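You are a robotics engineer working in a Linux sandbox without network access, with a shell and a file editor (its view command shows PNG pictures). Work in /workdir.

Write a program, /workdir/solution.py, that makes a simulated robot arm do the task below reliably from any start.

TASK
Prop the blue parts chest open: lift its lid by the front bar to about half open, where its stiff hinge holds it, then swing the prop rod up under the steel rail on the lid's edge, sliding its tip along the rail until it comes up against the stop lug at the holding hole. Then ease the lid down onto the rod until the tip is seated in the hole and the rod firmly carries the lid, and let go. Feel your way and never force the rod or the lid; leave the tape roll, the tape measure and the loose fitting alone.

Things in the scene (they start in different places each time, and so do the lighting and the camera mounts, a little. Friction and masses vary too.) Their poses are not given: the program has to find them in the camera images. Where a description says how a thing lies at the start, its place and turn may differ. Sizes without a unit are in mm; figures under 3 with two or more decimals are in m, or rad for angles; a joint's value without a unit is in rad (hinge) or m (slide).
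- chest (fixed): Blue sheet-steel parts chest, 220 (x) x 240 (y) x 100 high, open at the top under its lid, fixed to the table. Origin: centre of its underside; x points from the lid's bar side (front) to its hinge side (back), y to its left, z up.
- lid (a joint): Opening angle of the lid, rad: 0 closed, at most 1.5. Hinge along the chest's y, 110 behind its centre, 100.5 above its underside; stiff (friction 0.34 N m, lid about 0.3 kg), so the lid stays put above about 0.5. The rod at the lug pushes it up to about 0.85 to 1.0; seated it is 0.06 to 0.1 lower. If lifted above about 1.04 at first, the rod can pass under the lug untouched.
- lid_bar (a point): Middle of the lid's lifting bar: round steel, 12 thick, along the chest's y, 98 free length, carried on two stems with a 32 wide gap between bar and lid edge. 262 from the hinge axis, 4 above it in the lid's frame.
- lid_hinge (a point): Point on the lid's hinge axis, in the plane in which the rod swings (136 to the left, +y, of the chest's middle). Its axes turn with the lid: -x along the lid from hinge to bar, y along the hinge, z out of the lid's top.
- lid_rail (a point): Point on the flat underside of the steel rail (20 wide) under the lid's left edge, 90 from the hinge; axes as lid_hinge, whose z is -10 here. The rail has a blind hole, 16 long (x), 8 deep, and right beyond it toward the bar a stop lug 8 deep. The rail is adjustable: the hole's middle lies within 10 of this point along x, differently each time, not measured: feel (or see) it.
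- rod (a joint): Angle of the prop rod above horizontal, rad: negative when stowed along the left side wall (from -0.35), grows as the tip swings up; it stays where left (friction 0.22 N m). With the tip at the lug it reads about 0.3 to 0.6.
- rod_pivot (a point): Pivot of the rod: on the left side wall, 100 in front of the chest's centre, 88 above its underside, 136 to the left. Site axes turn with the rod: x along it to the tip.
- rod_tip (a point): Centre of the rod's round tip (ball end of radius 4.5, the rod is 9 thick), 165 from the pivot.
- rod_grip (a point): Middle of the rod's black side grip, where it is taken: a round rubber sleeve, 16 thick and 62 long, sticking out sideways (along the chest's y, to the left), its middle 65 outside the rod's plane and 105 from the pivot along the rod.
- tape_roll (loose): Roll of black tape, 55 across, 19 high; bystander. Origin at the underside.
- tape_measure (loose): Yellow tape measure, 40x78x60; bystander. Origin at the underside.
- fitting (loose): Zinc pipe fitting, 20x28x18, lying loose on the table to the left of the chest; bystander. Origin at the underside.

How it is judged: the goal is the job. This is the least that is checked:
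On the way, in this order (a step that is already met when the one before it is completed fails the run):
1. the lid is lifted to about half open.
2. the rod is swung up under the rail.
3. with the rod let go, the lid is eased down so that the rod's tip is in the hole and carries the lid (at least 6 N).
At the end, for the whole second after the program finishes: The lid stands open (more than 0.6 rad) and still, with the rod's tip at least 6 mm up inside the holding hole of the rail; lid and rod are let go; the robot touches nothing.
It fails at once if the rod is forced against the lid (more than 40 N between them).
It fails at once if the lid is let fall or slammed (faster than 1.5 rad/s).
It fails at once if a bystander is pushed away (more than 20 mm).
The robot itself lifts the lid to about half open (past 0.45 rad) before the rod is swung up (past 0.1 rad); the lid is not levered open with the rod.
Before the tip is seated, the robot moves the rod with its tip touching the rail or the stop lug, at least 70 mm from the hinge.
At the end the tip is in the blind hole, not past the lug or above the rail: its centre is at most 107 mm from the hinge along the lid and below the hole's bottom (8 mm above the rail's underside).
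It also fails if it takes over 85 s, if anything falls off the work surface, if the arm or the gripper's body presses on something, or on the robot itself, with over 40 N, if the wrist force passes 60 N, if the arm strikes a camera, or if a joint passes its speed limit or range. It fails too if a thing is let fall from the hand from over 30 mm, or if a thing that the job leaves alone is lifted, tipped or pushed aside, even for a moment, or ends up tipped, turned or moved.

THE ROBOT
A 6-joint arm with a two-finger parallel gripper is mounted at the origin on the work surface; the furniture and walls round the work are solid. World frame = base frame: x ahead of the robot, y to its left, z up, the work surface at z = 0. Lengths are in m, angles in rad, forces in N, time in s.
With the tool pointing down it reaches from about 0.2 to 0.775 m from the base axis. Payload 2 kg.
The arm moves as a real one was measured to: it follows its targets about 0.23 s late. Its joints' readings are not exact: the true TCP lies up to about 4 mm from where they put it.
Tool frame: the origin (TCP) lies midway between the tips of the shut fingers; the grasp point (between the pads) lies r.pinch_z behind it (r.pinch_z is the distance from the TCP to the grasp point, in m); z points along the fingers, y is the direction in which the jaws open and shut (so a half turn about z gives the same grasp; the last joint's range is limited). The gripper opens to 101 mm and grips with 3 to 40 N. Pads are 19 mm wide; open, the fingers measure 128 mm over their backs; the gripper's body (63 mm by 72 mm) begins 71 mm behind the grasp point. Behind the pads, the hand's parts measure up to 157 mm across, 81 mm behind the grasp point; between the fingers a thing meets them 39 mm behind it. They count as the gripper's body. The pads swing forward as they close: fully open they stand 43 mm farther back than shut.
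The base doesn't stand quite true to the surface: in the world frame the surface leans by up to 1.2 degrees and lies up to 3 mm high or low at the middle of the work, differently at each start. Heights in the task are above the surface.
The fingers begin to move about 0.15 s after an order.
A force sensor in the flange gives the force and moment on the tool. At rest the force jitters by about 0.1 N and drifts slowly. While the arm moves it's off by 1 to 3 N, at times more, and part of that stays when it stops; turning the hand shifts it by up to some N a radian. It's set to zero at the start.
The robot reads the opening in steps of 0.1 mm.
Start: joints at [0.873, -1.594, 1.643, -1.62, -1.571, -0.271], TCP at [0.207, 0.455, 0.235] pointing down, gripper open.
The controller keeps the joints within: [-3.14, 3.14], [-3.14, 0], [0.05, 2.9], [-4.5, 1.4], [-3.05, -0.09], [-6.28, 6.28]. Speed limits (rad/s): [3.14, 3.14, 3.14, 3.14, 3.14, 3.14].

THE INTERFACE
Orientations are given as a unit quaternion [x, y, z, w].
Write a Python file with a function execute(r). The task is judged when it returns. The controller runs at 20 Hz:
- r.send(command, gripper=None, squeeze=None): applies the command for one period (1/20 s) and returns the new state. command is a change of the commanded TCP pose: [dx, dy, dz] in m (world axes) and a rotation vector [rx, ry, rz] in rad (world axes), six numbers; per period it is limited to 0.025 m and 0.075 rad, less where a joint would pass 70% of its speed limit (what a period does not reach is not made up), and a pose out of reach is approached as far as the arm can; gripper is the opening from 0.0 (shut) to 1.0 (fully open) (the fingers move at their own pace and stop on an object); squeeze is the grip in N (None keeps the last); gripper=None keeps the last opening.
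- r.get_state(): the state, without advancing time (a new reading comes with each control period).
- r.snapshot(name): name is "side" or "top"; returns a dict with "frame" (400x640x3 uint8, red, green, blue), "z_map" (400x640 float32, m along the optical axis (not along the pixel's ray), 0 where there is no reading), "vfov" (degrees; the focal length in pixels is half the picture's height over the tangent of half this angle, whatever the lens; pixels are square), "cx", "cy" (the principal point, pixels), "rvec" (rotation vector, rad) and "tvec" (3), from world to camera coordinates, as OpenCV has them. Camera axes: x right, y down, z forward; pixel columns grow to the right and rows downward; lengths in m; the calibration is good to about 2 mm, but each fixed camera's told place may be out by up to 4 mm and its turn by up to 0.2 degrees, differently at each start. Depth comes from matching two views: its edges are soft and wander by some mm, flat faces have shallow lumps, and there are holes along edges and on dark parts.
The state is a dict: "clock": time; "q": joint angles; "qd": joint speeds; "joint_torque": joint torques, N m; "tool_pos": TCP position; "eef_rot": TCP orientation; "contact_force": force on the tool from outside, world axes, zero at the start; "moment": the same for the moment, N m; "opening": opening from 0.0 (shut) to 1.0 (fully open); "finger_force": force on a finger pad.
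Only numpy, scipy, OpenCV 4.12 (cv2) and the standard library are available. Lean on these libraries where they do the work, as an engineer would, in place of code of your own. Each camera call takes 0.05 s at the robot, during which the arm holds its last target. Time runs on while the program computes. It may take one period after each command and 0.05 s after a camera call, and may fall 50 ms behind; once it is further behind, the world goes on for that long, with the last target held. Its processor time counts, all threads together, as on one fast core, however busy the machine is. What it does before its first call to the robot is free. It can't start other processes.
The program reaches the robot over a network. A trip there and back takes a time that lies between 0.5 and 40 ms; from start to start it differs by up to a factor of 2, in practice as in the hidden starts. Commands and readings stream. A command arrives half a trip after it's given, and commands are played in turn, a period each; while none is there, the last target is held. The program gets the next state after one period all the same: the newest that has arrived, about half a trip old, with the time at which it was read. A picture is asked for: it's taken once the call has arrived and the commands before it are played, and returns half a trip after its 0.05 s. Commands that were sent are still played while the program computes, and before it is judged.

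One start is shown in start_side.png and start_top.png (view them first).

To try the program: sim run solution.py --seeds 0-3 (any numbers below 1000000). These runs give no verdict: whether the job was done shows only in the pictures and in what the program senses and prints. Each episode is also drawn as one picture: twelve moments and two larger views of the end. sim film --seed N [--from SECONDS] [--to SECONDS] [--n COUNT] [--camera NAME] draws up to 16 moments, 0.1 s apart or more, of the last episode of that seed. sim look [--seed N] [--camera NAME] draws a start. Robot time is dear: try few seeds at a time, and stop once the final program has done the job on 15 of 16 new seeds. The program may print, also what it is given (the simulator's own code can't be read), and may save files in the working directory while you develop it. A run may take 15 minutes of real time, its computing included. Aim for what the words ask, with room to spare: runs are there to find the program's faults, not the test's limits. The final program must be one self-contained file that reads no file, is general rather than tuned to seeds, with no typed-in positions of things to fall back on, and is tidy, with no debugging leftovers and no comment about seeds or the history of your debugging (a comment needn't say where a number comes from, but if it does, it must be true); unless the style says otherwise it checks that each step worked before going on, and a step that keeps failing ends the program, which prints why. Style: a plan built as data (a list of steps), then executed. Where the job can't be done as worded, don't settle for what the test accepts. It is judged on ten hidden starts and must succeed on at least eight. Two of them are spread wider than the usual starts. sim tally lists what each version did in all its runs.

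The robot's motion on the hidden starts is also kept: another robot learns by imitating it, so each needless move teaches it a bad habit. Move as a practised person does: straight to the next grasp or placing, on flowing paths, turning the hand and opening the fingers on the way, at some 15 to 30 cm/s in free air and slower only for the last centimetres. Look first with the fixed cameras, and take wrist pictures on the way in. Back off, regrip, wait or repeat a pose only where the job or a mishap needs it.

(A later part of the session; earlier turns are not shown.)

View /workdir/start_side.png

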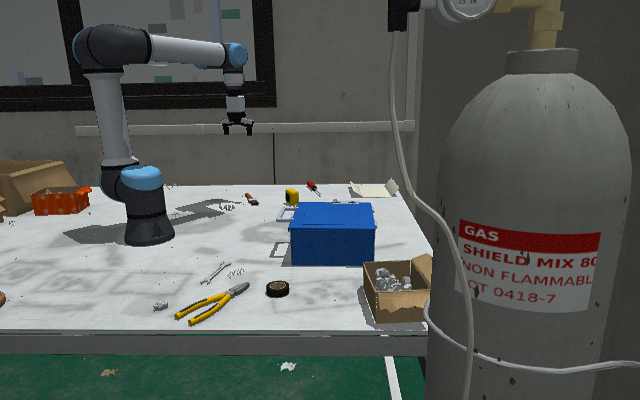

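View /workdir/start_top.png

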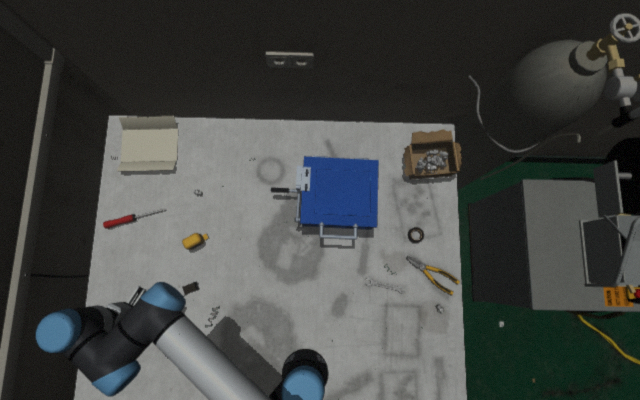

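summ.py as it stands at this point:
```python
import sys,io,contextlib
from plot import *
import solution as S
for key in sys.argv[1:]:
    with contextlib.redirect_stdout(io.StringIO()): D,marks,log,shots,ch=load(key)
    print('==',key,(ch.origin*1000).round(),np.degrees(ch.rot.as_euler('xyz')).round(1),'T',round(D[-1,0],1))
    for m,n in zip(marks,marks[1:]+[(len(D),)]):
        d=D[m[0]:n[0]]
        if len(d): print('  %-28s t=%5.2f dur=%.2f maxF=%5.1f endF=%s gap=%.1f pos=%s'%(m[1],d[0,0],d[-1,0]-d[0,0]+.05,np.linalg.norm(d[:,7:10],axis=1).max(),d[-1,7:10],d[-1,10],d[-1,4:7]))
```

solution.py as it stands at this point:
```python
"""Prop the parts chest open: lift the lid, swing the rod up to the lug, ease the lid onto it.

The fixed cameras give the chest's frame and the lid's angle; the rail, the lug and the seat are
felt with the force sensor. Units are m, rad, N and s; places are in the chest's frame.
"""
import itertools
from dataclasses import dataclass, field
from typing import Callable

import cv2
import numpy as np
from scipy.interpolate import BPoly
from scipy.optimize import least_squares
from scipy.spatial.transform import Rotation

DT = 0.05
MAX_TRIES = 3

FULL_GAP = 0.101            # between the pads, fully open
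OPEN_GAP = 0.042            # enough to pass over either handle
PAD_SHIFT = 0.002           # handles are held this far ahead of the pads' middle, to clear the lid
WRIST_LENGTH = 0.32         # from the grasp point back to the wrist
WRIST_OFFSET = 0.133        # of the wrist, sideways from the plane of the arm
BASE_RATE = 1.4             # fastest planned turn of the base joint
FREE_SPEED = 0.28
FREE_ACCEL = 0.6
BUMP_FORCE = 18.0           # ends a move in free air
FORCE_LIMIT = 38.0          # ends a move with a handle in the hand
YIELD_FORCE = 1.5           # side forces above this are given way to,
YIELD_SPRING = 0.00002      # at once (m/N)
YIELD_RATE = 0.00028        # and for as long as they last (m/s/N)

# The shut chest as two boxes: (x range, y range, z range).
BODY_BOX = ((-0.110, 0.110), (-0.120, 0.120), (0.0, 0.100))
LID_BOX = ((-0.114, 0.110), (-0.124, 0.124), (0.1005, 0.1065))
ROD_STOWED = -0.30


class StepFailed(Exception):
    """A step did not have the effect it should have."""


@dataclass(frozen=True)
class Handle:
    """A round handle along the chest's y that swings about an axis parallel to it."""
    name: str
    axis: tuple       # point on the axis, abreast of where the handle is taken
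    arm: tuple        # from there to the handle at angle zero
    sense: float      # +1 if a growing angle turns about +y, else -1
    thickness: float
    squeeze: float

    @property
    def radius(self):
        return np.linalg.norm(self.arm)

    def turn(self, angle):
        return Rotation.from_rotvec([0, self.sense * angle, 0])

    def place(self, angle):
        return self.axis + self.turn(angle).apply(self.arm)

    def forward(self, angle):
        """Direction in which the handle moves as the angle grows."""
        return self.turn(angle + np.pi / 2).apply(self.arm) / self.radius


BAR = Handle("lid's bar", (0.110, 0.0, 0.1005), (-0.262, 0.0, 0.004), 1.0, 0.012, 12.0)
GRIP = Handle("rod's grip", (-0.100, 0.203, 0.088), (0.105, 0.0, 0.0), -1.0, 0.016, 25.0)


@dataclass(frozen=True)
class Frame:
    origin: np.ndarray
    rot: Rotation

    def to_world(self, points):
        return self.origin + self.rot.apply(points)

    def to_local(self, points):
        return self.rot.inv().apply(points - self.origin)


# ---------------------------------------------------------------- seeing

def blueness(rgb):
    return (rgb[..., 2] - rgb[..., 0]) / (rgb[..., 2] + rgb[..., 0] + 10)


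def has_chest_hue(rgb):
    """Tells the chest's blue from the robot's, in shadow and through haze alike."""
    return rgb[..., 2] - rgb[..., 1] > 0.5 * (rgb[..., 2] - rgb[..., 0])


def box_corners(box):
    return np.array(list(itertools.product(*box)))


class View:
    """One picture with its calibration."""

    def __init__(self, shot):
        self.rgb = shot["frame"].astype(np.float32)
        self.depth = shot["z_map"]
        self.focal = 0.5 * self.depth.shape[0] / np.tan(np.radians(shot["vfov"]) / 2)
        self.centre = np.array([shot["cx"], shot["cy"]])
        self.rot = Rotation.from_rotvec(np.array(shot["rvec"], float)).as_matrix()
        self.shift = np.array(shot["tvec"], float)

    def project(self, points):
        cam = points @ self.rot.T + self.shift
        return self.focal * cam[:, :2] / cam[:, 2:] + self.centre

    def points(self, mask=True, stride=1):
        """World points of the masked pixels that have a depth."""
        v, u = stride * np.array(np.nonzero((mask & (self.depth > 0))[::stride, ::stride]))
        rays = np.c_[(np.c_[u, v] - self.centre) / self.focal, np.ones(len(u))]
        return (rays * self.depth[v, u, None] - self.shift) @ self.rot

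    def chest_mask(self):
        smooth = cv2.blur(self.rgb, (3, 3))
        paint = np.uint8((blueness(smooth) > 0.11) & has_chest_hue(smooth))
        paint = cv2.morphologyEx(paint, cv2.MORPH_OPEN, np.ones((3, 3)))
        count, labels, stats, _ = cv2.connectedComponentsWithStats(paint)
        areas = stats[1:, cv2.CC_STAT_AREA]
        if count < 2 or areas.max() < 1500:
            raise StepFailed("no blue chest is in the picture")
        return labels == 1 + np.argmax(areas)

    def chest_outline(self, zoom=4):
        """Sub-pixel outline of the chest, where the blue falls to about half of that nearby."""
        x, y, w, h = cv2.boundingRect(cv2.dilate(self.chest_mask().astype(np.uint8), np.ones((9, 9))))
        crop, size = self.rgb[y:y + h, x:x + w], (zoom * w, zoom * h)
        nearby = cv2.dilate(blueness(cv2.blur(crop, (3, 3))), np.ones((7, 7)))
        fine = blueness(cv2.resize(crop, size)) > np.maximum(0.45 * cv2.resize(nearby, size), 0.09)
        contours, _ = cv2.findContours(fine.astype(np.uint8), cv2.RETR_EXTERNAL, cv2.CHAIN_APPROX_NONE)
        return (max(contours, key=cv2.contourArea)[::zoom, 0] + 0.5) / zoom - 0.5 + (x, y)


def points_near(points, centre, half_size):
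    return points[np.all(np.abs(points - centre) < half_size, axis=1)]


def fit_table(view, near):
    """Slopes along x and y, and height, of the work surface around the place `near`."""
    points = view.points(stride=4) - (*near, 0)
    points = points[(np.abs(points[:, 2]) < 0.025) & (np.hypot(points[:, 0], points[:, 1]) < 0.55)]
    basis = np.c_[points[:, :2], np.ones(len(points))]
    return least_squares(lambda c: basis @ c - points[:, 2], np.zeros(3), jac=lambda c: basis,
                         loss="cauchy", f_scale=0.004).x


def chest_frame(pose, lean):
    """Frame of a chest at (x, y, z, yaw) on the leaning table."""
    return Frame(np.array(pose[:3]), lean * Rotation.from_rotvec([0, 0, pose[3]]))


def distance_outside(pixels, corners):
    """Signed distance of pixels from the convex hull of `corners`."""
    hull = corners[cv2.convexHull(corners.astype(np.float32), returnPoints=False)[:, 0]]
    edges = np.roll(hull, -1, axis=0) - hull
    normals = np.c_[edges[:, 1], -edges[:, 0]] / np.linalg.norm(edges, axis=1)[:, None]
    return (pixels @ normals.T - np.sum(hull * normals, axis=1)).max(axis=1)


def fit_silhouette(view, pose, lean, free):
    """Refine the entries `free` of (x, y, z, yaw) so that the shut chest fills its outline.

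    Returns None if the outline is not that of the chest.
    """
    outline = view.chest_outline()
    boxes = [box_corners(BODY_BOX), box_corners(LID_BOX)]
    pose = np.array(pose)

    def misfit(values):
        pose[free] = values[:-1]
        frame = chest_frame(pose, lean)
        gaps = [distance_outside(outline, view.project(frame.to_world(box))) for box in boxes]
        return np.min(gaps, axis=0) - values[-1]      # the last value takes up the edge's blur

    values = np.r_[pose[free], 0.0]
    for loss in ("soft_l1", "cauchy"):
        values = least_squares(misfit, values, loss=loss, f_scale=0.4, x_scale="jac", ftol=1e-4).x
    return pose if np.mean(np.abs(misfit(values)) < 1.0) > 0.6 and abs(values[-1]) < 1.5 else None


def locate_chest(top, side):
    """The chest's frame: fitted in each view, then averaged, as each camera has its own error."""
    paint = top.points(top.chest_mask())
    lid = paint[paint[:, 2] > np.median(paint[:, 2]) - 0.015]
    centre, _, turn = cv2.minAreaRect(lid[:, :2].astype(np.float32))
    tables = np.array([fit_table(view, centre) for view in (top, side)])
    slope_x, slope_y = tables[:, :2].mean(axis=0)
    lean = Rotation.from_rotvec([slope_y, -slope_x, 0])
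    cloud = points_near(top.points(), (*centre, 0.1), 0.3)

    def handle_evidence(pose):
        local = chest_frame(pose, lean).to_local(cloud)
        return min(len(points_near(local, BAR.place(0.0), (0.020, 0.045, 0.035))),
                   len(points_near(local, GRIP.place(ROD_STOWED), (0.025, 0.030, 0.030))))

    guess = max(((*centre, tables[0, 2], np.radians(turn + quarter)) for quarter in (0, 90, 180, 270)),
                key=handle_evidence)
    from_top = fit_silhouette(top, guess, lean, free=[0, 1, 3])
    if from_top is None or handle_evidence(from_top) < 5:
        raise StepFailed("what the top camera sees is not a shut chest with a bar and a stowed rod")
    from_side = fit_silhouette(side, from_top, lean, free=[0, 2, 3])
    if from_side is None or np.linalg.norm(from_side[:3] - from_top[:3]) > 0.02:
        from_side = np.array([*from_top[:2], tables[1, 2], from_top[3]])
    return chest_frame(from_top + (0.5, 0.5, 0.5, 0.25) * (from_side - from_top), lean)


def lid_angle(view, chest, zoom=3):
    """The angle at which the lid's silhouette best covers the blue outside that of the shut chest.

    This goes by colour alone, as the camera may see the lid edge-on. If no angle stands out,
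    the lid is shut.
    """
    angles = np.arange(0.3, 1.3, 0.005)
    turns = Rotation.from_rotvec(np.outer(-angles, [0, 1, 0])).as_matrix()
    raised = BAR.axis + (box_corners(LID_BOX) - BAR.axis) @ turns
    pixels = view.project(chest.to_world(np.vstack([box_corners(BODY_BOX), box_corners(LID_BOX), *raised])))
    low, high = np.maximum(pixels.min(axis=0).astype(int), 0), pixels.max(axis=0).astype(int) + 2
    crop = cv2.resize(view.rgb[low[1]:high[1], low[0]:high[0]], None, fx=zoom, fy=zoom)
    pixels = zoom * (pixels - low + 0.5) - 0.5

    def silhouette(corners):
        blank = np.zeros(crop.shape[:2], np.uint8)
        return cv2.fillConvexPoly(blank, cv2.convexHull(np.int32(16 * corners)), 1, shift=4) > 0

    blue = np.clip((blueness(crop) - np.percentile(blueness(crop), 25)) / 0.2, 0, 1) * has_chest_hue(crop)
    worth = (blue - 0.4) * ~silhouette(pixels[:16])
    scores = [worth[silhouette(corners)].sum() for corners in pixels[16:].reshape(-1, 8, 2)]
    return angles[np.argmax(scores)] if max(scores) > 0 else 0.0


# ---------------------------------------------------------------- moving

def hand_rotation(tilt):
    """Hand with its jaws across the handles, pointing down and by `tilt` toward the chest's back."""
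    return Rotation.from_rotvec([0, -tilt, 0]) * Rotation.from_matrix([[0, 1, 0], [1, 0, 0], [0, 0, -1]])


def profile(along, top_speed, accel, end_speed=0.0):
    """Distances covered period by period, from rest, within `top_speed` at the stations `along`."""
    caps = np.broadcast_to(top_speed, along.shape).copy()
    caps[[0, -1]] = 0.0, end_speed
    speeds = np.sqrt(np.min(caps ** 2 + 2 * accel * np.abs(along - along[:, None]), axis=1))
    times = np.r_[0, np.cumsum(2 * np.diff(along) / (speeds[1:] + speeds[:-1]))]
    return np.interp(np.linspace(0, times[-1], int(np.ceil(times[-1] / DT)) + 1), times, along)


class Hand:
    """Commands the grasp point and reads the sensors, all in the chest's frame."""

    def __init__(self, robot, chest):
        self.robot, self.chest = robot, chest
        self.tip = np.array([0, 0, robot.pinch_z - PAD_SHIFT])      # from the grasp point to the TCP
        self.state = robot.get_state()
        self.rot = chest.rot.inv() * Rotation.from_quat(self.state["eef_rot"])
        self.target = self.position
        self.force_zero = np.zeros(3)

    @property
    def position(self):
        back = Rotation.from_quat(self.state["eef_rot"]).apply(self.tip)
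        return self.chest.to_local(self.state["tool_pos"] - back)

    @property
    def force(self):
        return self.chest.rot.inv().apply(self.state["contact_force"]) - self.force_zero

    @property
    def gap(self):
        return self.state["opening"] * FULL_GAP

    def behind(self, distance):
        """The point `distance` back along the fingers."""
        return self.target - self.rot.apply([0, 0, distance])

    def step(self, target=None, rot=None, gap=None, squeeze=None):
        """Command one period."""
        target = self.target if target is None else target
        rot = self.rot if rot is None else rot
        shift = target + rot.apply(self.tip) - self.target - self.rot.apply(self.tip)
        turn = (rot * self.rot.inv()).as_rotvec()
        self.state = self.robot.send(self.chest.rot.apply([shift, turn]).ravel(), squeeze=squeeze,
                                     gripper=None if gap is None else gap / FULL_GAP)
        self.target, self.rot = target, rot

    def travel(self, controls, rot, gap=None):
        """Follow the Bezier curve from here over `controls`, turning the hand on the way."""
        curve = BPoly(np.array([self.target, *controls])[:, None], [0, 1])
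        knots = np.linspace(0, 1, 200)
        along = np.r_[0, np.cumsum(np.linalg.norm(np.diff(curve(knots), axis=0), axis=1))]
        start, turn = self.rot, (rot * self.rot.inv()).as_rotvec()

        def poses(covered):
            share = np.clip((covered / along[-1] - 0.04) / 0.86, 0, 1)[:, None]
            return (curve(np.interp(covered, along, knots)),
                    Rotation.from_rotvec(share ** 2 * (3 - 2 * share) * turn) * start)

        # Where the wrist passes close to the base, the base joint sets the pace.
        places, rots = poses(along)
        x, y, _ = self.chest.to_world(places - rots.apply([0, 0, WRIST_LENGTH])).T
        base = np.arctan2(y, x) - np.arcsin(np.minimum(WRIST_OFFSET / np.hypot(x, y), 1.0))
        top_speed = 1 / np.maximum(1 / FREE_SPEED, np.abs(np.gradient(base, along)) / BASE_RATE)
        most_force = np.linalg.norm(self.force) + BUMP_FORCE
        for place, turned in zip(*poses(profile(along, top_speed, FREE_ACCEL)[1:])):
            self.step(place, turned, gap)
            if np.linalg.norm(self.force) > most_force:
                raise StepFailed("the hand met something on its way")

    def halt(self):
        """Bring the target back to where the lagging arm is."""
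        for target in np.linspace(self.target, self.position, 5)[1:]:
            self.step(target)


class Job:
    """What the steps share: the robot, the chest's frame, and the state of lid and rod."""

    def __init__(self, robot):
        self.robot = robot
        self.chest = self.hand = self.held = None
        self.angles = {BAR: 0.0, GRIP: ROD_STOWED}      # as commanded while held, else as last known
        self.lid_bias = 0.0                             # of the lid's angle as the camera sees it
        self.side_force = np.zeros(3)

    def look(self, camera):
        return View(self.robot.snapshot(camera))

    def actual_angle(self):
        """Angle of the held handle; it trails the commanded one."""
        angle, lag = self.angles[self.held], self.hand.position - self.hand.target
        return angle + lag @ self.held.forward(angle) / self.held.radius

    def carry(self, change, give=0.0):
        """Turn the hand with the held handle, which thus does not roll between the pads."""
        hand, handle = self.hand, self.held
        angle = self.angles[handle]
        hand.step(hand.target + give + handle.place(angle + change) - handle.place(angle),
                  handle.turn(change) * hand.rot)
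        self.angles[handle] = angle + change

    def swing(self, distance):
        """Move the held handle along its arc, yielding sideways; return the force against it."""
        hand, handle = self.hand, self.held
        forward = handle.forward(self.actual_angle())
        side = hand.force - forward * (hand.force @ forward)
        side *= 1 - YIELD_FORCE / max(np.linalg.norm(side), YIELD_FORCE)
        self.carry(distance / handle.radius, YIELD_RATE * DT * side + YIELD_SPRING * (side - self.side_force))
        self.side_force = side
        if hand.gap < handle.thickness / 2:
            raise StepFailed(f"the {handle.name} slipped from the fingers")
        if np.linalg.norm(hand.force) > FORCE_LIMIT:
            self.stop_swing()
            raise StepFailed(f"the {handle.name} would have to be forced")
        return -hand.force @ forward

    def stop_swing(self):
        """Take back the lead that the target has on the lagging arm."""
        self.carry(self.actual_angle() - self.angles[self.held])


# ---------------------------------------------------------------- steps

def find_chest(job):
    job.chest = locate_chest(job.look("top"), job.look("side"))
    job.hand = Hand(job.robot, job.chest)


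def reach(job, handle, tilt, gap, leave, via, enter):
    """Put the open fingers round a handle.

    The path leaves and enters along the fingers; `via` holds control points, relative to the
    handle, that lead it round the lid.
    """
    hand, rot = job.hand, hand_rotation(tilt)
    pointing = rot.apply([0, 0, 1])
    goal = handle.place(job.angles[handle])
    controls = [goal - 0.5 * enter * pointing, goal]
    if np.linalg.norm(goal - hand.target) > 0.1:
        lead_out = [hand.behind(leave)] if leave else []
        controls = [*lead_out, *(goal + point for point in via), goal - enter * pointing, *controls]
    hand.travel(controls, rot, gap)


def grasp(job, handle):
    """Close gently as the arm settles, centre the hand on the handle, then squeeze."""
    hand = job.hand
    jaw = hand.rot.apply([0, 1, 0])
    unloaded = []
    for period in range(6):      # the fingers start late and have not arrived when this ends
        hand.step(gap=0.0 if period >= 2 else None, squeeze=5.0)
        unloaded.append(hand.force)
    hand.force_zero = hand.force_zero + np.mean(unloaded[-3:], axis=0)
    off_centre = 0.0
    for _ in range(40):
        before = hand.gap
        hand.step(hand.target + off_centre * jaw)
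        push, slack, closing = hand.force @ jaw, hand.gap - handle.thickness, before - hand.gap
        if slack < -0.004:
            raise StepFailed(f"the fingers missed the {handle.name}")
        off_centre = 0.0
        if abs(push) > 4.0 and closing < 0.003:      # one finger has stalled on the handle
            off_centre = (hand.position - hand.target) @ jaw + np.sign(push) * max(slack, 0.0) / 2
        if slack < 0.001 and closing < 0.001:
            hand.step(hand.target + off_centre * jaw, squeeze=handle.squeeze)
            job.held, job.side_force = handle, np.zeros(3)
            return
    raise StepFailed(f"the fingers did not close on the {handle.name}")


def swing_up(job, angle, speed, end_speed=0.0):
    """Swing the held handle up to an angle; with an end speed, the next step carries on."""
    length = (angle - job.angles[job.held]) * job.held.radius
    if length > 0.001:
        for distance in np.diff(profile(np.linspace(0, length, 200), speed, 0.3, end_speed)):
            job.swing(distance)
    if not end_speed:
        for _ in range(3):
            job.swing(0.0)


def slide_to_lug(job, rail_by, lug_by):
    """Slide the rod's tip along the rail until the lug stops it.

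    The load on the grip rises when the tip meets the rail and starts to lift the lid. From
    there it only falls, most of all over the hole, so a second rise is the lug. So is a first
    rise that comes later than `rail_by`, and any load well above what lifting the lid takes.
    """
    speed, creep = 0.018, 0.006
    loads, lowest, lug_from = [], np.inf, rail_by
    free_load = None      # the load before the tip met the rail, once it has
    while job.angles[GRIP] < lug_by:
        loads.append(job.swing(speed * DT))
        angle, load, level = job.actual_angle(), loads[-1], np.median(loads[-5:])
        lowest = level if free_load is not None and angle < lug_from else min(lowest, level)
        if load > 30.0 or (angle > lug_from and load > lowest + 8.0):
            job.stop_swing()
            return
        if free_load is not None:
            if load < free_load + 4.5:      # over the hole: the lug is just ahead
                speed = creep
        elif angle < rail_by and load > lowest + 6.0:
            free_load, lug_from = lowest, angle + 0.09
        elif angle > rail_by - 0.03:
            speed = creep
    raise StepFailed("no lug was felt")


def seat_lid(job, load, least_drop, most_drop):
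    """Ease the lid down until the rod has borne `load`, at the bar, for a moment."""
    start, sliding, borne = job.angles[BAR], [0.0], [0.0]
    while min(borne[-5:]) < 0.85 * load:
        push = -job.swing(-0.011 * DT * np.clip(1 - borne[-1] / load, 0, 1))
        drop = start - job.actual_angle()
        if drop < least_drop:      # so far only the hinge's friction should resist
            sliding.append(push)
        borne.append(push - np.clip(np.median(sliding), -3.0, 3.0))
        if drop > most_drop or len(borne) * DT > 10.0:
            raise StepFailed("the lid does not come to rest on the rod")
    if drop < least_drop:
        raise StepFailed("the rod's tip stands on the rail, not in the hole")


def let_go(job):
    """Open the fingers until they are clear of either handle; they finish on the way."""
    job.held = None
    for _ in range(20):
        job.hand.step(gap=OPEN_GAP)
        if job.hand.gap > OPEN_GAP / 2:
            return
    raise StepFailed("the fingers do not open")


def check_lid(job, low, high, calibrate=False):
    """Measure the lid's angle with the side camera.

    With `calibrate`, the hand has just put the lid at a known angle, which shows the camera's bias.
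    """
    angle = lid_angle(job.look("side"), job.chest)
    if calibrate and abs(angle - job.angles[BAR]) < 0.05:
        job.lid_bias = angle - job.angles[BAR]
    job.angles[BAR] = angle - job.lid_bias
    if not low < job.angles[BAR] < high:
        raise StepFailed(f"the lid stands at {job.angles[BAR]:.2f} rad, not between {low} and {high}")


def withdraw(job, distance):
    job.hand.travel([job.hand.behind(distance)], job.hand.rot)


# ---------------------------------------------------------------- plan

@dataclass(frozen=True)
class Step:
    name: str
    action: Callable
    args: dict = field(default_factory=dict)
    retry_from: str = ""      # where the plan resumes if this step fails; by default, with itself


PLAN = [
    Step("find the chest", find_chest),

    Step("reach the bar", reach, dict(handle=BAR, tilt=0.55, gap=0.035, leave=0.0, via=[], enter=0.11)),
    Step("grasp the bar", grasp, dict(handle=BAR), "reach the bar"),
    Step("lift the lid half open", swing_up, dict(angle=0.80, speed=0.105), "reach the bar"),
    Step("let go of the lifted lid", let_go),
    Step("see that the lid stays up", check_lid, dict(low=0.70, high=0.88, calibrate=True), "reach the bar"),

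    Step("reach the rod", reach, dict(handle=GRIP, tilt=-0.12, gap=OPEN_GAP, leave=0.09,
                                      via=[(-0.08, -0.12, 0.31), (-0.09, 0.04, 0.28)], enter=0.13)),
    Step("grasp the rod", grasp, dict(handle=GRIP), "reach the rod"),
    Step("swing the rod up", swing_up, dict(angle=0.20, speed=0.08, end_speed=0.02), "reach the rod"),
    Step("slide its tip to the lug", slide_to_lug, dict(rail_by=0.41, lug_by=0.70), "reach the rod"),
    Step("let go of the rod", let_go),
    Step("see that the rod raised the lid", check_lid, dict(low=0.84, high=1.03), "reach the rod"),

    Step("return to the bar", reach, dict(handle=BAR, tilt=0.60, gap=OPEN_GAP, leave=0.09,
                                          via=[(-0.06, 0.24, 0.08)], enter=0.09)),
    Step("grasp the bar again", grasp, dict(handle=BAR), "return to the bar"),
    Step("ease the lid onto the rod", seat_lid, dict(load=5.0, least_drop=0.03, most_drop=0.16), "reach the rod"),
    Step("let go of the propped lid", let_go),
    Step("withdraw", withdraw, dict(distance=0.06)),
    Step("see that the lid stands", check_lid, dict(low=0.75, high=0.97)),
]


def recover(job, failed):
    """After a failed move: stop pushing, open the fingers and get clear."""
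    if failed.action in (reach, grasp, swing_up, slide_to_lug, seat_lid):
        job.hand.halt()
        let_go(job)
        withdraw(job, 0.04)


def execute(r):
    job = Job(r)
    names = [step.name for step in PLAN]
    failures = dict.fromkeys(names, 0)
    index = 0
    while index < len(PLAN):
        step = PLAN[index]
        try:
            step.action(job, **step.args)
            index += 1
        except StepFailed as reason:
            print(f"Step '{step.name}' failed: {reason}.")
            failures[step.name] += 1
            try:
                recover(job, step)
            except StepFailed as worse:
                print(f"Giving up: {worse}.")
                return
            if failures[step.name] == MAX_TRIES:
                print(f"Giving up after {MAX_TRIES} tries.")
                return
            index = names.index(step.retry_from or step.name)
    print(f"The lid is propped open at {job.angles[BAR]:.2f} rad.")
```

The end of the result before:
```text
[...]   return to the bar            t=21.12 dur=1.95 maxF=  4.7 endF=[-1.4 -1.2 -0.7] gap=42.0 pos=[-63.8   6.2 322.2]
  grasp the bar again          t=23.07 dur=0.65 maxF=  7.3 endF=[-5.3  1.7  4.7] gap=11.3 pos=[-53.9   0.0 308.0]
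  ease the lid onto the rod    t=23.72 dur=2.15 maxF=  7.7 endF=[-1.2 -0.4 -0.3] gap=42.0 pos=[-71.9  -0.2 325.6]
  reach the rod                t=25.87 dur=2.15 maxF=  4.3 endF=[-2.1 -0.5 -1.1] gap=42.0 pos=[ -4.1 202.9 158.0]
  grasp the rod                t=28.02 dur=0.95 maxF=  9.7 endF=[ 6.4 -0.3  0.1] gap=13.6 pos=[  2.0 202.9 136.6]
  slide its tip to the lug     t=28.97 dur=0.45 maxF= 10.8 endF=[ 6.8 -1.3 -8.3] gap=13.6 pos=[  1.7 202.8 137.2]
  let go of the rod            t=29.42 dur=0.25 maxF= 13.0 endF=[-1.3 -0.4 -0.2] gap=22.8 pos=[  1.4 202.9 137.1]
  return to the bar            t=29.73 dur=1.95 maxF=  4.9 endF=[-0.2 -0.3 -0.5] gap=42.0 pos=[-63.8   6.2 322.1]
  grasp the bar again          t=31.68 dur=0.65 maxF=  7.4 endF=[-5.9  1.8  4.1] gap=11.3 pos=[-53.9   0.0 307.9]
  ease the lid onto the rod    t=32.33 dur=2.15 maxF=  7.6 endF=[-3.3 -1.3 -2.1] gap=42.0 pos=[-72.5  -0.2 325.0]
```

```bash
cd /workdir; python3 - <<'E'
s=open('solution.py').read()
a=s.index("def slide_to_lug");b=s.index('    raise StepFailed("no lug was felt")')
s=s[:a]+'''def slide_to_lug(job, rail_by, lug_by):
    """Slide the rod's tip along the rail until the lug stops it.

    The load on the grip rises when the tip meets the rail and starts to lift the lid. From
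    there it only falls, most of all over the hole, so a second rise is the lug. So is any load
    well above what lifting the lid takes. The hand creeps wherever the lug may be just ahead.
    """
    creep = 0.006
    speed = 0.018 if job.angles[GRIP] < rail_by - 0.12 else creep
    loads, lowest = [], np.inf
    free_load, lug_from = None, np.inf      # both known once the tip has met the rail
    while job.angles[GRIP] < lug_by:
        loads.append(job.swing(speed * DT))
        angle, load, level = job.actual_angle(), loads[-1], np.median(loads[-5:])
        lowest = level if free_load is not None and angle < lug_from else min(lowest, level)
        if load > 32.0 or (angle > lug_from and load > lowest + 8.0):
            job.stop_swing()
            return
        if free_load is not None:
            if load < free_load + 4.5:      # over the hole
                speed = creep
        elif load > lowest + 6.0:
            free_load, lug_from = lowest, angle + 0.06
        elif angle > rail_by:
            speed = creep
'''+s[b:]
s=s.replace("rail_by=0.41","rail_by=0.37").replace("FORCE_LIMIT = 38.0","FORCE_LIMIT = 42.0")
open('solution.py','w').write(s)
E
cat solution.py fault.py wrap.py > devf.py; sim run devf.py --seeds 215 | tee out.txt; K=$(grep ' key ' out.txt | awk '{print $2}'); python3 summ.py $K | tail -12; awk 'length>120' solution.py
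```

```text
seed 215: ran (31.15 s, 0.06 s of it while the program computed)
  peaks (forces smoothed over 0.04 s; joint_speed as a share of its limit): {'wrist_N': 18.32, 'joint_speed': 0.54}
  printed:
    see that the lid stays up lid 0.800 rod -0.300
    slide its tip to the lug lid 0.800 rod 0.449
    see that the rod raised the lid lid 0.895 rod 0.449
    Step 'ease the lid onto the rod' failed: the rod's tip stands on the rail, not in the hole.
    slide its tip to the lug lid 0.868 rod 0.610
    see that the rod raised the lid lid 0.925 rod 0.610
    ease the lid onto the rod lid 0.845 rod 0.610
    see that the lid stands lid 0.855 rod 0.610
    The lid is propped open at 0.85 rad.
    key 34892
seed 215 drawn, picture: /workdir/pics/film_18_215.png
1 run
  return to the bar            t=12.31 dur=1.95 maxF=  4.8 endF=[-1.6 -0.2 -1.1] gap=42.0 pos=[-62.3   6.1 323.8]
  grasp the bar again          t=14.26 dur=0.65 maxF=  7.9 endF=[-6.6  1.7  4.0] gap=11.3 pos=[-52.0   0.0 309.4]
  ease the lid onto the rod    t=14.91 dur=2.55 maxF=  8.3 endF=[-1.3  0.1 -1.2] gap=42.0 pos=[-71.5  -0.2 325.8]
  reach the rod                t=17.46 dur=2.15 maxF=  5.5 endF=[-1.3 -1.1 -1.2] gap=42.0 pos=[ -3.6 202.9 157.0]
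  grasp the rod                t=19.61 dur=0.90 maxF=  9.3 endF=[6.9 0.3 0.9] gap=13.9 pos=[  1.8 202.9 135.6]
  slide its tip to the lug     t=20.51 dur=3.15 maxF= 12.6 endF=[  7.3  -1.4 -10.2] gap=13.7 pos=[ -6.6 202.7 150.0]
  let go of the rod            t=23.66 dur=0.25 maxF= 14.7 endF=[-1.4  0.1 -0.2] gap=23.1 pos=[ -6.8 202.7 149.8]
  return to the bar            t=23.98 dur=1.90 maxF=  4.1 endF=[-1.0 -0.2 -1.0] gap=42.0 pos=[-55.7   6.4 328.7]
  grasp the bar again          t=25.88 dur=0.65 maxF=  8.6 endF=[-7.5  2.1  3.5] gap=11.3 pos=[-45.7   0.0 314.1]
  ease the lid onto the rod    t=26.52 dur=2.35 maxF=  8.6 endF=[ 4.6 -2.7  1.4] gap=11.1 pos=[-61.8  -0.0 301.9]
  let go of the propped lid    t=28.88 dur=0.30 maxF=  6.0 endF=[-1.8 -0.2 -0.9] gap=26.8 pos=[-62.4   0.1 300.9]
  withdraw                     t=29.18 dur=0.65 maxF=  3.5 endF=[-2.1 -0.4 -2.8] gap=42.0 pos=[-88.8  -0.4 333.7]
```

```bash
cd /workdir; python3 - <<'E'
s=open('solution.py').read()
def rep(a,b):
    global s
    assert s.count(a)==1,a
    s=s.replace(a,b)
rep('''            job.stop_swing()
            return
''','''            job.stop_swing()
            return f"felt at {angle:.2f} rad, where the load rose from {lowest:.0f} to {load:.0f} N"
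''')
rep('''not in the hole")
''','''not in the hole")
    return f"came down {drop:.3f} rad and bore {borne[-1]:.1f} N at the bar"
''')
rep('''not between {low} and {high}")
''','''not between {low} and {high}")
    return f"lid at {job.angles[BAR]:.3f} rad"
''')
rep('''            step.action(job, **step.args)
            index += 1
''','''            finding = step.action(job, **step.args)
''')
rep('''            index = names.index(step.retry_from or step.name)
    print(f"The lid is propped open at {job.angles[BAR]:.2f} rad.")
''','''            index = names.index(step.retry_from or step.name)
        else:
            if finding:
                print(f"{step.name}: {finding}")
            index += 1
    print("The chest is propped open.")
''')
rep('''    action: Callable
''','''    action: Callable          # raises StepFailed, or returns what it found out, if anything
''')
rep('''"""Put the open fingers round a handle.

    The path leaves and enters along the fingers; `via` holds control points, relative to the
    handle, that lead it round the lid.
''','''"""Put the open fingers round a handle.

    The path leaves and enters along the fingers; `via` holds control points, relative to the
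    handle, that lead it round the lid. A hand that is already near goes straight in.
''')
open('solution.py','w').write(s)
E
sed -n 1,48p solution.py; sed -n '/---- steps/,$p' solution.py; python3 -m pyflakes solution.py 2>&1 | head -3; sim run solution.py --seeds 5000-5007
```

```text
"""Prop the parts chest open: lift the lid, swing the rod up to the lug, ease the lid onto it.

The fixed cameras give the chest's frame and the lid's angle; the rail, the lug and the seat are
felt with the force sensor. Units are m, rad, N and s; places are in the chest's frame.
"""
import itertools
from dataclasses import dataclass, field
from typing import Callable

import cv2
import numpy as np
from scipy.interpolate import BPoly
from scipy.optimize import least_squares
from scipy.spatial.transform import Rotation

DT = 0.05
MAX_TRIES = 3

FULL_GAP = 0.101            # between the pads, fully open
OPEN_GAP = 0.042            # enough to pass over either handle
PAD_SHIFT = 0.002           # handles are held this far ahead of the pads' middle, to clear the lid
WRIST_LENGTH = 0.32         # from the grasp point back to the wrist
WRIST_OFFSET = 0.133        # of the wrist, sideways from the plane of the arm
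BASE_RATE = 1.4             # fastest planned turn of the base joint
FREE_SPEED = 0.28
FREE_ACCEL = 0.6
BUMP_FORCE = 18.0           # ends a move in free air
FORCE_LIMIT = 42.0          # ends a move with a handle in the hand
YIELD_FORCE = 1.5           # side forces above this are given way to,
YIELD_SPRING = 0.00002      # at once (m/N)
YIELD_RATE = 0.00028        # and for as long as they last (m/s/N)

# The shut chest as two boxes: (x range, y range, z range).
BODY_BOX = ((-0.110, 0.110), (-0.120, 0.120), (0.0, 0.100))
LID_BOX = ((-0.114, 0.110), (-0.124, 0.124), (0.1005, 0.1065))
ROD_STOWED = -0.30


class StepFailed(Exception):
    """A step did not have the effect it should have."""


@dataclass(frozen=True)
class Handle:
    """A round handle along the chest's y that swings about an axis parallel to it."""
    name: str
    axis: tuple       # point on the axis, abreast of where the handle is taken
    arm: tuple        # from there to the handle at angle zero
# ---------------------------------------------------------------- steps

def find_chest(job):
    job.chest = locate_chest(job.look("top"), job.look("side"))
    job.hand = Hand(job.robot, job.chest)


def reach(job, handle, tilt, gap, leave, via, enter):
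    """Put the open fingers round a handle.

    The path leaves and enters along the fingers; `via` holds control points, relative to the
    handle, that lead it round the lid. A hand that is already near goes straight in.
    """
    hand, rot = job.hand, hand_rotation(tilt)
    pointing = rot.apply([0, 0, 1])
    goal = handle.place(job.angles[handle])
    controls = [goal - 0.5 * enter * pointing, goal]
    if np.linalg.norm(goal - hand.target) > 0.1:
        lead_out = [hand.behind(leave)] if leave else []
        controls = [*lead_out, *(goal + point for point in via), goal - enter * pointing, *controls]
    hand.travel(controls, rot, gap)


def grasp(job, handle):
    """Close gently as the arm settles, centre the hand on the handle, then squeeze."""
    hand = job.hand
    jaw = hand.rot.apply([0, 1, 0])
    unloaded = []
    for period in range(6):      # the fingers start late and have not arrived when this ends
        hand.step(gap=0.0 if period >= 2 else None, squeeze=5.0)
        unloaded.append(hand.force)
    hand.force_zero = hand.force_zero + np.mean(unloaded[-3:], axis=0)
    off_centre = 0.0
    for _ in range(40):
        before = hand.gap
        hand.step(hand.target + off_centre * jaw)
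        push, slack, closing = hand.force @ jaw, hand.gap - handle.thickness, before - hand.gap
        if slack < -0.004:
            raise StepFailed(f"the fingers missed the {handle.name}")
        off_centre = 0.0
        if abs(push) > 4.0 and closing < 0.003:      # one finger has stalled on the handle
            off_centre = (hand.position - hand.target) @ jaw + np.sign(push) * max(slack, 0.0) / 2
        if slack < 0.001 and closing < 0.001:
            hand.step(hand.target + off_centre * jaw, squeeze=handle.squeeze)
            job.held, job.side_force = handle, np.zeros(3)
            return
    raise StepFailed(f"the fingers did not close on the {handle.name}")


def swing_up(job, angle, speed, end_speed=0.0):
    """Swing the held handle up to an angle; with an end speed, the next step carries on."""
    length = (angle - job.angles[job.held]) * job.held.radius
    if length > 0.001:
        for distance in np.diff(profile(np.linspace(0, length, 200), speed, 0.3, end_speed)):
            job.swing(distance)
    if not end_speed:
        for _ in range(3):
            job.swing(0.0)


def slide_to_lug(job, rail_by, lug_by):
    """Slide the rod's tip along the rail until the lug stops it.

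    The load on the grip rises when the tip meets the rail and starts to lift the lid. From
    there it only falls, most of all over the hole, so a second rise is the lug. So is any load
    well above what lifting the lid takes. The hand creeps wherever the lug may be just ahead.
    """
    creep = 0.006
    speed = 0.018 if job.angles[GRIP] < rail_by - 0.12 else creep
    loads, lowest = [], np.inf
    free_load, lug_from = None, np.inf      # both known once the tip has met the rail
    while job.angles[GRIP] < lug_by:
        loads.append(job.swing(speed * DT))
        angle, load, level = job.actual_angle(), loads[-1], np.median(loads[-5:])
        lowest = level if free_load is not None and angle < lug_from else min(lowest, level)
        if load > 32.0 or (angle > lug_from and load > lowest + 8.0):
            job.stop_swing()
            return f"felt at {angle:.2f} rad, where the load rose from {lowest:.0f} to {load:.0f} N"
        if free_load is not None:
            if load < free_load + 4.5:      # over the hole
                speed = creep
        elif load > lowest + 6.0:
            free_load, lug_from = lowest, angle + 0.06
        elif angle > rail_by:
            speed = creep
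    raise StepFailed("no lug was felt")


def seat_lid(job, load, least_drop, most_drop):
    """Ease the lid down until the rod has borne `load`, at the bar, for a moment."""
    start, sliding, borne = job.angles[BAR], [0.0], [0.0]
    while min(borne[-5:]) < 0.85 * load:
        push = -job.swing(-0.011 * DT * np.clip(1 - borne[-1] / load, 0, 1))
        drop = start - job.actual_angle()
        if drop < least_drop:      # so far only the hinge's friction should resist
            sliding.append(push)
        borne.append(push - np.clip(np.median(sliding), -3.0, 3.0))
        if drop > most_drop or len(borne) * DT > 10.0:
            raise StepFailed("the lid does not come to rest on the rod")
    if drop < least_drop:
        raise StepFailed("the rod's tip stands on the rail, not in the hole")
    return f"came down {drop:.3f} rad and bore {borne[-1]:.1f} N at the bar"


def let_go(job):
    """Open the fingers until they are clear of either handle; they finish on the way."""
    job.held = None
    for _ in range(20):
        job.hand.step(gap=OPEN_GAP)
        if job.hand.gap > OPEN_GAP / 2:
            return
    raise StepFailed("the fingers do not open")


def check_lid(job, low, high, calibrate=False):
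    """Measure the lid's angle with the side camera.

    With `calibrate`, the hand has just put the lid at a known angle, which shows the camera's bias.
    """
    angle = lid_angle(job.look("side"), job.chest)
    if calibrate and abs(angle - job.angles[BAR]) < 0.05:
        job.lid_bias = angle - job.angles[BAR]
    job.angles[BAR] = angle - job.lid_bias
    if not low < job.angles[BAR] < high:
        raise StepFailed(f"the lid stands at {job.angles[BAR]:.2f} rad, not between {low} and {high}")
    return f"lid at {job.angles[BAR]:.3f} rad"


def withdraw(job, distance):
    job.hand.travel([job.hand.behind(distance)], job.hand.rot)


# ---------------------------------------------------------------- plan

@dataclass(frozen=True)
class Step:
    name: str
    action: Callable          # raises StepFailed, or returns what it found out, if anything
    args: dict = field(default_factory=dict)
    retry_from: str = ""      # where the plan resumes if this step fails; by default, with itself


PLAN = [
    Step("find the chest", find_chest),

    Step("reach the bar", reach, dict(handle=BAR, tilt=0.55, gap=0.035, leave=0.0, via=[], enter=0.11)),
    Step("grasp the bar", grasp, dict(handle=BAR), "reach the bar"),
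    Step("lift the lid half open", swing_up, dict(angle=0.80, speed=0.105), "reach the bar"),
    Step("let go of the lifted lid", let_go),
    Step("see that the lid stays up", check_lid, dict(low=0.70, high=0.88, calibrate=True), "reach the bar"),

    Step("reach the rod", reach, dict(handle=GRIP, tilt=-0.12, gap=OPEN_GAP, leave=0.09,
                                      via=[(-0.08, -0.12, 0.31), (-0.09, 0.04, 0.28)], enter=0.13)),
    Step("grasp the rod", grasp, dict(handle=GRIP), "reach the rod"),
    Step("swing the rod up", swing_up, dict(angle=0.20, speed=0.08, end_speed=0.02), "reach the rod"),
    Step("slide its tip to the lug", slide_to_lug, dict(rail_by=0.37, lug_by=0.70), "reach the rod"),
    Step("let go of the rod", let_go),
    Step("see that the rod raised the lid", check_lid, dict(low=0.84, high=1.03), "reach the rod"),

    Step("return to the bar", reach, dict(handle=BAR, tilt=0.60, gap=OPEN_GAP, leave=0.09,
                                          via=[(-0.06, 0.24, 0.08)], enter=0.09)),
    Step("grasp the bar again", grasp, dict(handle=BAR), "return to the bar"),
    Step("ease the lid onto the rod", seat_lid, dict(load=5.0, least_drop=0.03, most_drop=0.16), "reach the rod"),
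    Step("let go of the propped lid", let_go),
    Step("withdraw", withdraw, dict(distance=0.06)),
    Step("see that the lid stands", check_lid, dict(low=0.75, high=0.97)),
]


def recover(job, failed):
    """After a failed move: stop pushing, open the fingers and get clear."""
    if failed.action in (reach, grasp, swing_up, slide_to_lug, seat_lid):
        job.hand.halt()
        let_go(job)
        withdraw(job, 0.04)


def execute(r):
    job = Job(r)
    names = [step.name for step in PLAN]
    failures = dict.fromkeys(names, 0)
    index = 0
    while index < len(PLAN):
        step = PLAN[index]
        try:
            finding = step.action(job, **step.args)
        except StepFailed as reason:
            print(f"Step '{step.name}' failed: {reason}.")
            failures[step.name] += 1
            try:
                recover(job, step)
            except StepFailed as worse:
                print(f"Giving up: {worse}.")
                return
            if failures[step.name] == MAX_TRIES:
                print(f"Giving up after {MAX_TRIES} tries.")
                return
            index = names.index(step.retry_from or step.name)
        else:
            if finding:
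                print(f"{step.name}: {finding}")
            index += 1
    print("The chest is propped open.")
seed 5000: ran (19.94 s, 0.05 s of it while the program computed)
  peaks (forces smoothed over 0.04 s; joint_speed as a share of its limit): {'wrist_N': 19.66, 'joint_speed': 0.39}
  printed:
    see that the lid stays up: lid at 0.800 rad
    slide its tip to the lug: felt at 0.48 rad, where the load rose from 2 to 12 N
    see that the rod raised the lid: lid at 0.895 rad
    ease the lid onto the rod: came down 0.067 rad and bore 5.5 N at the bar
    see that the lid stands: lid at 0.830 rad
    The chest is propped open.
seed 5001: ran (19.22 s)
  peaks (forces smoothed over 0.04 s; joint_speed as a share of its limit): {'wrist_N': 20.53, 'joint_speed': 0.47}
  printed:
    see that the lid stays up: lid at 0.800 rad
    slide its tip to the lug: felt at 0.47 rad, where the load rose from 1 to 10 N
    see that the rod raised the lid: lid at 0.900 rad
    ease the lid onto the rod: came down 0.067 rad and bore 5.5 N at the bar
    see that the lid stands: lid at 0.835 rad
    The chest is propped open.
seed 5002: ran (20.04 s, 0.05 s of it while the program computed)
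  peaks (forces smoothed over 0.04 s; joint_speed as a share of its limit): {'wrist_N': 20.94, 'joint_speed': 0.4}
  printed:
    see that the lid stays up: lid at 0.800 rad
    slide its tip to the lug: felt at 0.56 rad, where the load rose from 4 to 14 N
    see that the rod raised the lid: lid at 0.920 rad
    ease the lid onto the rod: came down 0.053 rad and bore 6.4 N at the bar
    see that the lid stands: lid at 0.860 rad
    The chest is propped open.
seed 5003: ran (19.53 s)
  peaks (forces smoothed over 0.04 s; joint_speed as a share of its limit): {'wrist_N': 18.74, 'joint_speed': 0.4}
  printed:
    see that the lid stays up: lid at 0.800 rad
    slide its tip to the lug: felt at 0.47 rad, where the load rose from -1 to 11 N
    see that the rod raised the lid: lid at 0.900 rad
    ease the lid onto the rod: came down 0.066 rad and bore 5.3 N at the bar
    see that the lid stands: lid at 0.835 rad
    The chest is propped open.
seed 5004: ran (20.41 s, 0.06 s of it while the program computed)
  peaks (forces smoothed over 0.04 s; joint_speed as a share of its limit): {'wrist_N': 22.52, 'joint_speed': 0.5}
  printed:
    see that the lid stays up: lid at 0.800 rad
    slide its tip to the lug: felt at 0.55 rad, where the load rose from 1 to 13 N
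    see that the rod raised the lid: lid at 0.930 rad
    ease the lid onto the rod: came down 0.068 rad and bore 6.1 N at the bar
    see that the lid stands: lid at 0.865 rad
    The chest is propped open.
seed 5005: ran (19.59 s, 0.07 s of it while the program computed)
  peaks (forces smoothed over 0.04 s; joint_speed as a share of its limit): {'wrist_N': 18.18, 'joint_speed': 0.45}
  printed:
    see that the lid stays up: lid at 0.800 rad
    slide its tip to the lug: felt at 0.50 rad, where the load rose from 2 to 11 N
    see that the rod raised the lid: lid at 0.900 rad
    ease the lid onto the rod: came down 0.053 rad and bore 5.8 N at the bar
    see that the lid stands: lid at 0.835 rad
    The chest is propped open.
seed 5006: ran (19.97 s, 0.06 s of it while the program computed)
  peaks (forces smoothed over 0.04 s; joint_speed as a share of its limit): {'wrist_N': 22.01, 'joint_speed': 0.46}
  printed:
    see that the lid stays up: lid at 0.800 rad
    slide its tip to the lug: felt at 0.51 rad, where the load rose from 3 to 11 N
    see that the rod raised the lid: lid at 0.920 rad
    ease the lid onto the rod: came down 0.060 rad and bore 6.1 N at the bar
    see that the lid stands: lid at 0.860 rad
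    The chest is propped open.
seed 5007: ran (20.72 s)
  peaks (forces smoothed over 0.04 s; joint_speed as a share of its limit): {'wrist_N': 18.79, 'joint_speed': 0.49}
  printed:
    see that the lid stays up: lid at 0.800 rad
    slide its tip to the lug: felt at 0.52 rad, where the load rose from -1 to 8 N
    see that the rod raised the lid: lid at 0.900 rad
    ease the lid onto the rod: came down 0.085 rad and bore 5.8 N at the bar
    see that the lid stands: lid at 0.835 rad
    The chest is propped open.
seed 5000 drawn, picture: /workdir/pics/film_26_5000.png
seed 5001 drawn, picture: /workdir/pics/film_26_5001.png
seed 5002 drawn, picture: /workdir/pics/film_26_5002.png
seed 5003 drawn, picture: /workdir/pics/film_26_5003.png
seed 5004 drawn, picture: /workdir/pics/film_26_5004.png
seed 5005 drawn, picture: /workdir/pics/film_26_5005.png
seed 5006 drawn, picture: /workdir/pics/film_26_5006.png
seed 5007 drawn, picture: /workdir/pics/film_26_5007.png
8 run
```

```bash
cd /workdir; sim film --seed 5004 --from 2.5 --to 19.5 --n 16 --camera side; sim run solution.py --seeds 5008-5015 | grep -v drawn; sim tally
```

View /workdir/pics/film_26_5004.png

```text
picture: /workdir/pics/part_0_5004.png
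seed 5008: ran (20.21 s, 0.05 s of it while the program computed)
  peaks (forces smoothed over 0.04 s; joint_speed as a share of its limit): {'wrist_N': 18.13, 'joint_speed': 0.51}
  printed:
    see that the lid stays up: lid at 0.800 rad
    slide its tip to the lug: felt at 0.48 rad, where the load rose from 1 to 10 N
    see that the rod raised the lid: lid at 0.900 rad
    ease the lid onto the rod: came down 0.077 rad and bore 5.4 N at the bar
    see that the lid stands: lid at 0.830 rad
    The chest is propped open.
seed 5009: ran (20.83 s, 0.05 s of it while the program computed)
  peaks (forces smoothed over 0.04 s; joint_speed as a share of its limit): {'wrist_N': 18.69, 'joint_speed': 0.44}
  printed:
    see that the lid stays up: lid at 0.800 rad
    slide its tip to the lug: felt at 0.62 rad, where the load rose from 0 to 9 N
    see that the rod raised the lid: lid at 0.945 rad
    ease the lid onto the rod: came down 0.077 rad and bore 6.2 N at the bar
    see that the lid stands: lid at 0.880 rad
    The chest is propped open.
seed 5010: ran (19.92 s)
  peaks (forces smoothed over 0.04 s; joint_speed as a share of its limit): {'wrist_N': 17.93, 'joint_speed': 0.41}
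  printed:
    see that the lid stays up: lid at 0.800 rad
    slide its tip to the lug: felt at 0.48 rad, where the load rose from -2 to 7 N
    see that the rod raised the lid: lid at 0.890 rad
    ease the lid onto the rod: came down 0.058 rad and bore 5.4 N at the bar
    see that the lid stands: lid at 0.825 rad
    The chest is propped open.
seed 5011: ran (20.17 s, 0.05 s of it while the program computed)
  peaks (forces smoothed over 0.04 s; joint_speed as a share of its limit): {'wrist_N': 24.23, 'joint_speed': 0.35}
  printed:
    see that the lid stays up: lid at 0.800 rad
    slide its tip to the lug: felt at 0.59 rad, where the load rose from 0 to 10 N
    see that the rod raised the lid: lid at 0.935 rad
    ease the lid onto the rod: came down 0.065 rad and bore 6.3 N at the bar
    see that the lid stands: lid at 0.880 rad
    The chest is propped open.
seed 5012: ran (19.17 s, 0.06 s of it while the program computed)
  peaks (forces smoothed over 0.04 s; joint_speed as a share of its limit): {'wrist_N': 18.14, 'joint_speed': 0.45}
  printed:
    see that the lid stays up: lid at 0.800 rad
    slide its tip to the lug: felt at 0.51 rad, where the load rose from 3 to 14 N
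    see that the rod raised the lid: lid at 0.905 rad
    ease the lid onto the rod: came down 0.052 rad and bore 5.8 N at the bar
    see that the lid stands: lid at 0.845 rad
    The chest is propped open.
seed 5013: ran (19.56 s)
  peaks (forces smoothed over 0.04 s; joint_speed as a share of its limit): {'wrist_N': 18.85, 'joint_speed': 0.43}
  printed:
    see that the lid stays up: lid at 0.800 rad
    slide its tip to the lug: felt at 0.53 rad, where the load rose from 2 to 11 N
    see that the rod raised the lid: lid at 0.900 rad
    ease the lid onto the rod: came down 0.059 rad and bore 5.7 N at the bar
    see that the lid stands: lid at 0.840 rad
    The chest is propped open.
seed 5014: ran (20.21 s, 0.06 s of it while the program computed)
  peaks (forces smoothed over 0.04 s; joint_speed as a share of its limit): {'wrist_N': 20.69, 'joint_speed': 0.49}
  printed:
    see that the lid stays up: lid at 0.800 rad
    slide its tip to the lug: felt at 0.47 rad, where the load rose from 3 to 13 N
    see that the rod raised the lid: lid at 0.920 rad
    ease the lid onto the rod: came down 0.072 rad and bore 5.6 N at the bar
    see that the lid stands: lid at 0.855 rad
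    The chest is propped open.
seed 5015: ran (19.56 s, 0.05 s of it while the program computed)
  peaks (forces smoothed over 0.04 s; joint_speed as a share of its limit): {'wrist_N': 17.99, 'joint_speed': 0.47}
  printed:
    see that the lid stays up: lid at 0.800 rad
    slide its tip to the lug: felt at 0.42 rad, where the load rose from 1 to 11 N
    see that the rod raised the lid: lid at 0.875 rad
    ease the lid onto the rod: came down 0.075 rad and bore 5.8 N at the bar
    see that the lid stands: lid at 0.810 rad
    The chest is propped open.
8 run
version 1, probe.py: 4 runs, on seeds 0-3; peak wrist force 0 N, highest fall 0 mm, largest shift of a thing to be left alone 0 mm
version 2, dev.py: 1 runs, on seeds 0; peak wrist force 35 N, highest fall 0 mm, largest shift of a thing to be left alone 0 mm
version 3, dev.py: 3 runs, on seeds 0-2; peak wrist force 20 N, highest fall 0 mm, largest shift of a thing to be left alone 0 mm
version 4, dev.py: 5 runs, on seeds 103,106,111,114,118; peak wrist force 27 N, highest fall 0 mm, largest shift of a thing to be left alone 0 mm
version 5, dev.py: 2 runs, on seeds 106,215; peak wrist force 21 N, highest fall 0 mm, largest shift of a thing to be left alone 0 mm
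version 6, devf.py: 1 runs, on seeds 230; peak wrist force 18 N, highest fall 0 mm, largest shift of a thing to be left alone 0 mm
version 7, devf.py: 1 runs, on seeds 215; peak wrist force 18 N, highest fall 0 mm, largest shift of a thing to be left alone 0 mm
version 8, devf.py: 1 runs, on seeds 215; peak wrist force 18 N, highest fall 0 mm, largest shift of a thing to be left alone 0 mm
version 9, solution.py as it stands: 16 runs, on seeds 5000-5015; peak wrist force 24 N, highest fall 0 mm, largest shift of a thing to be left alone 0 mm
```

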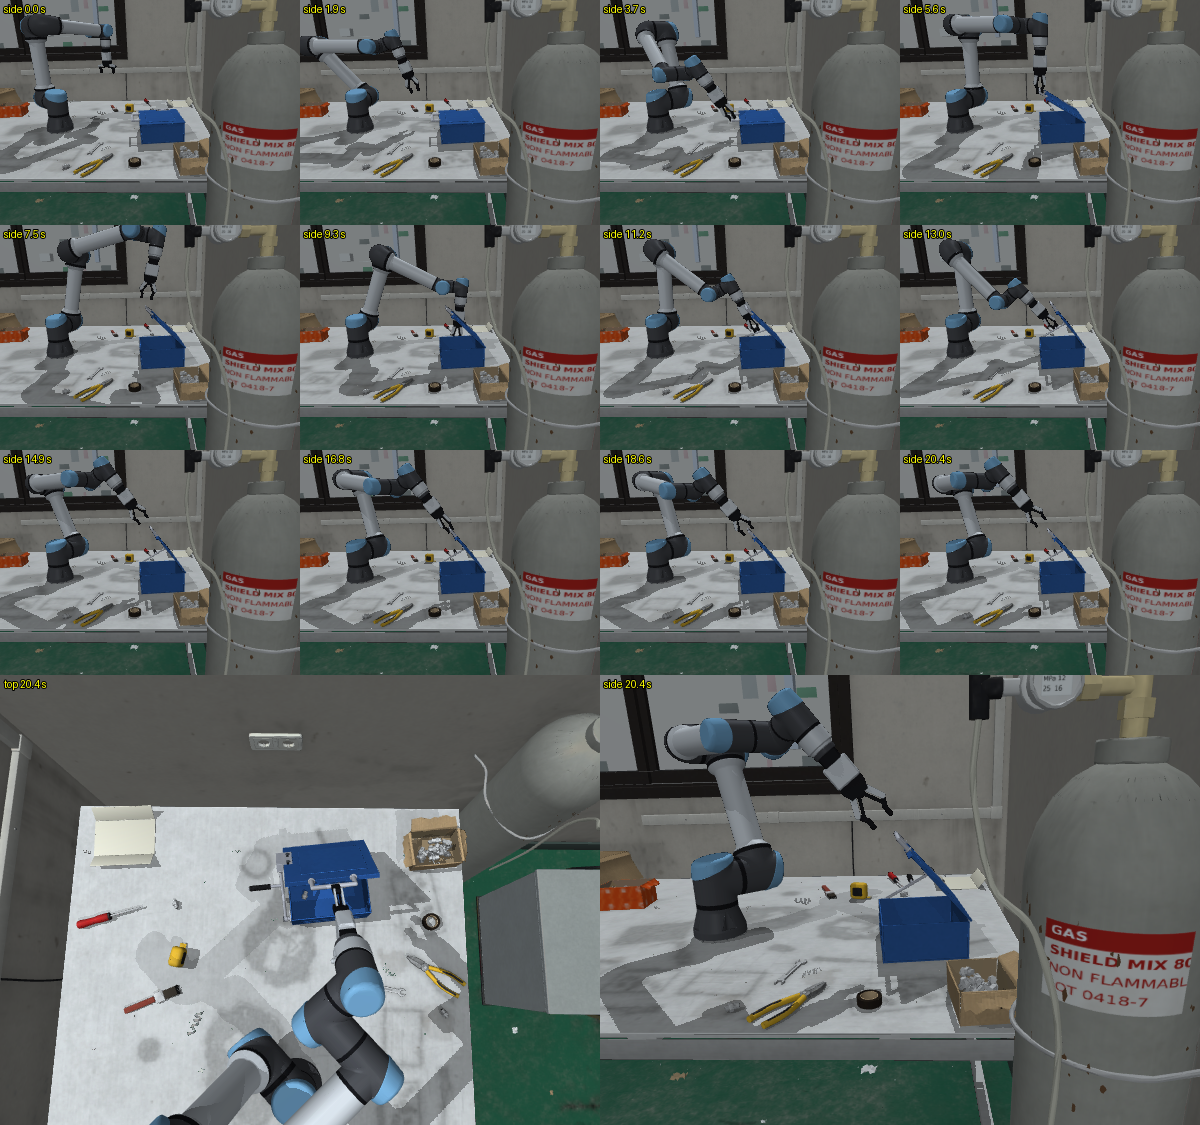

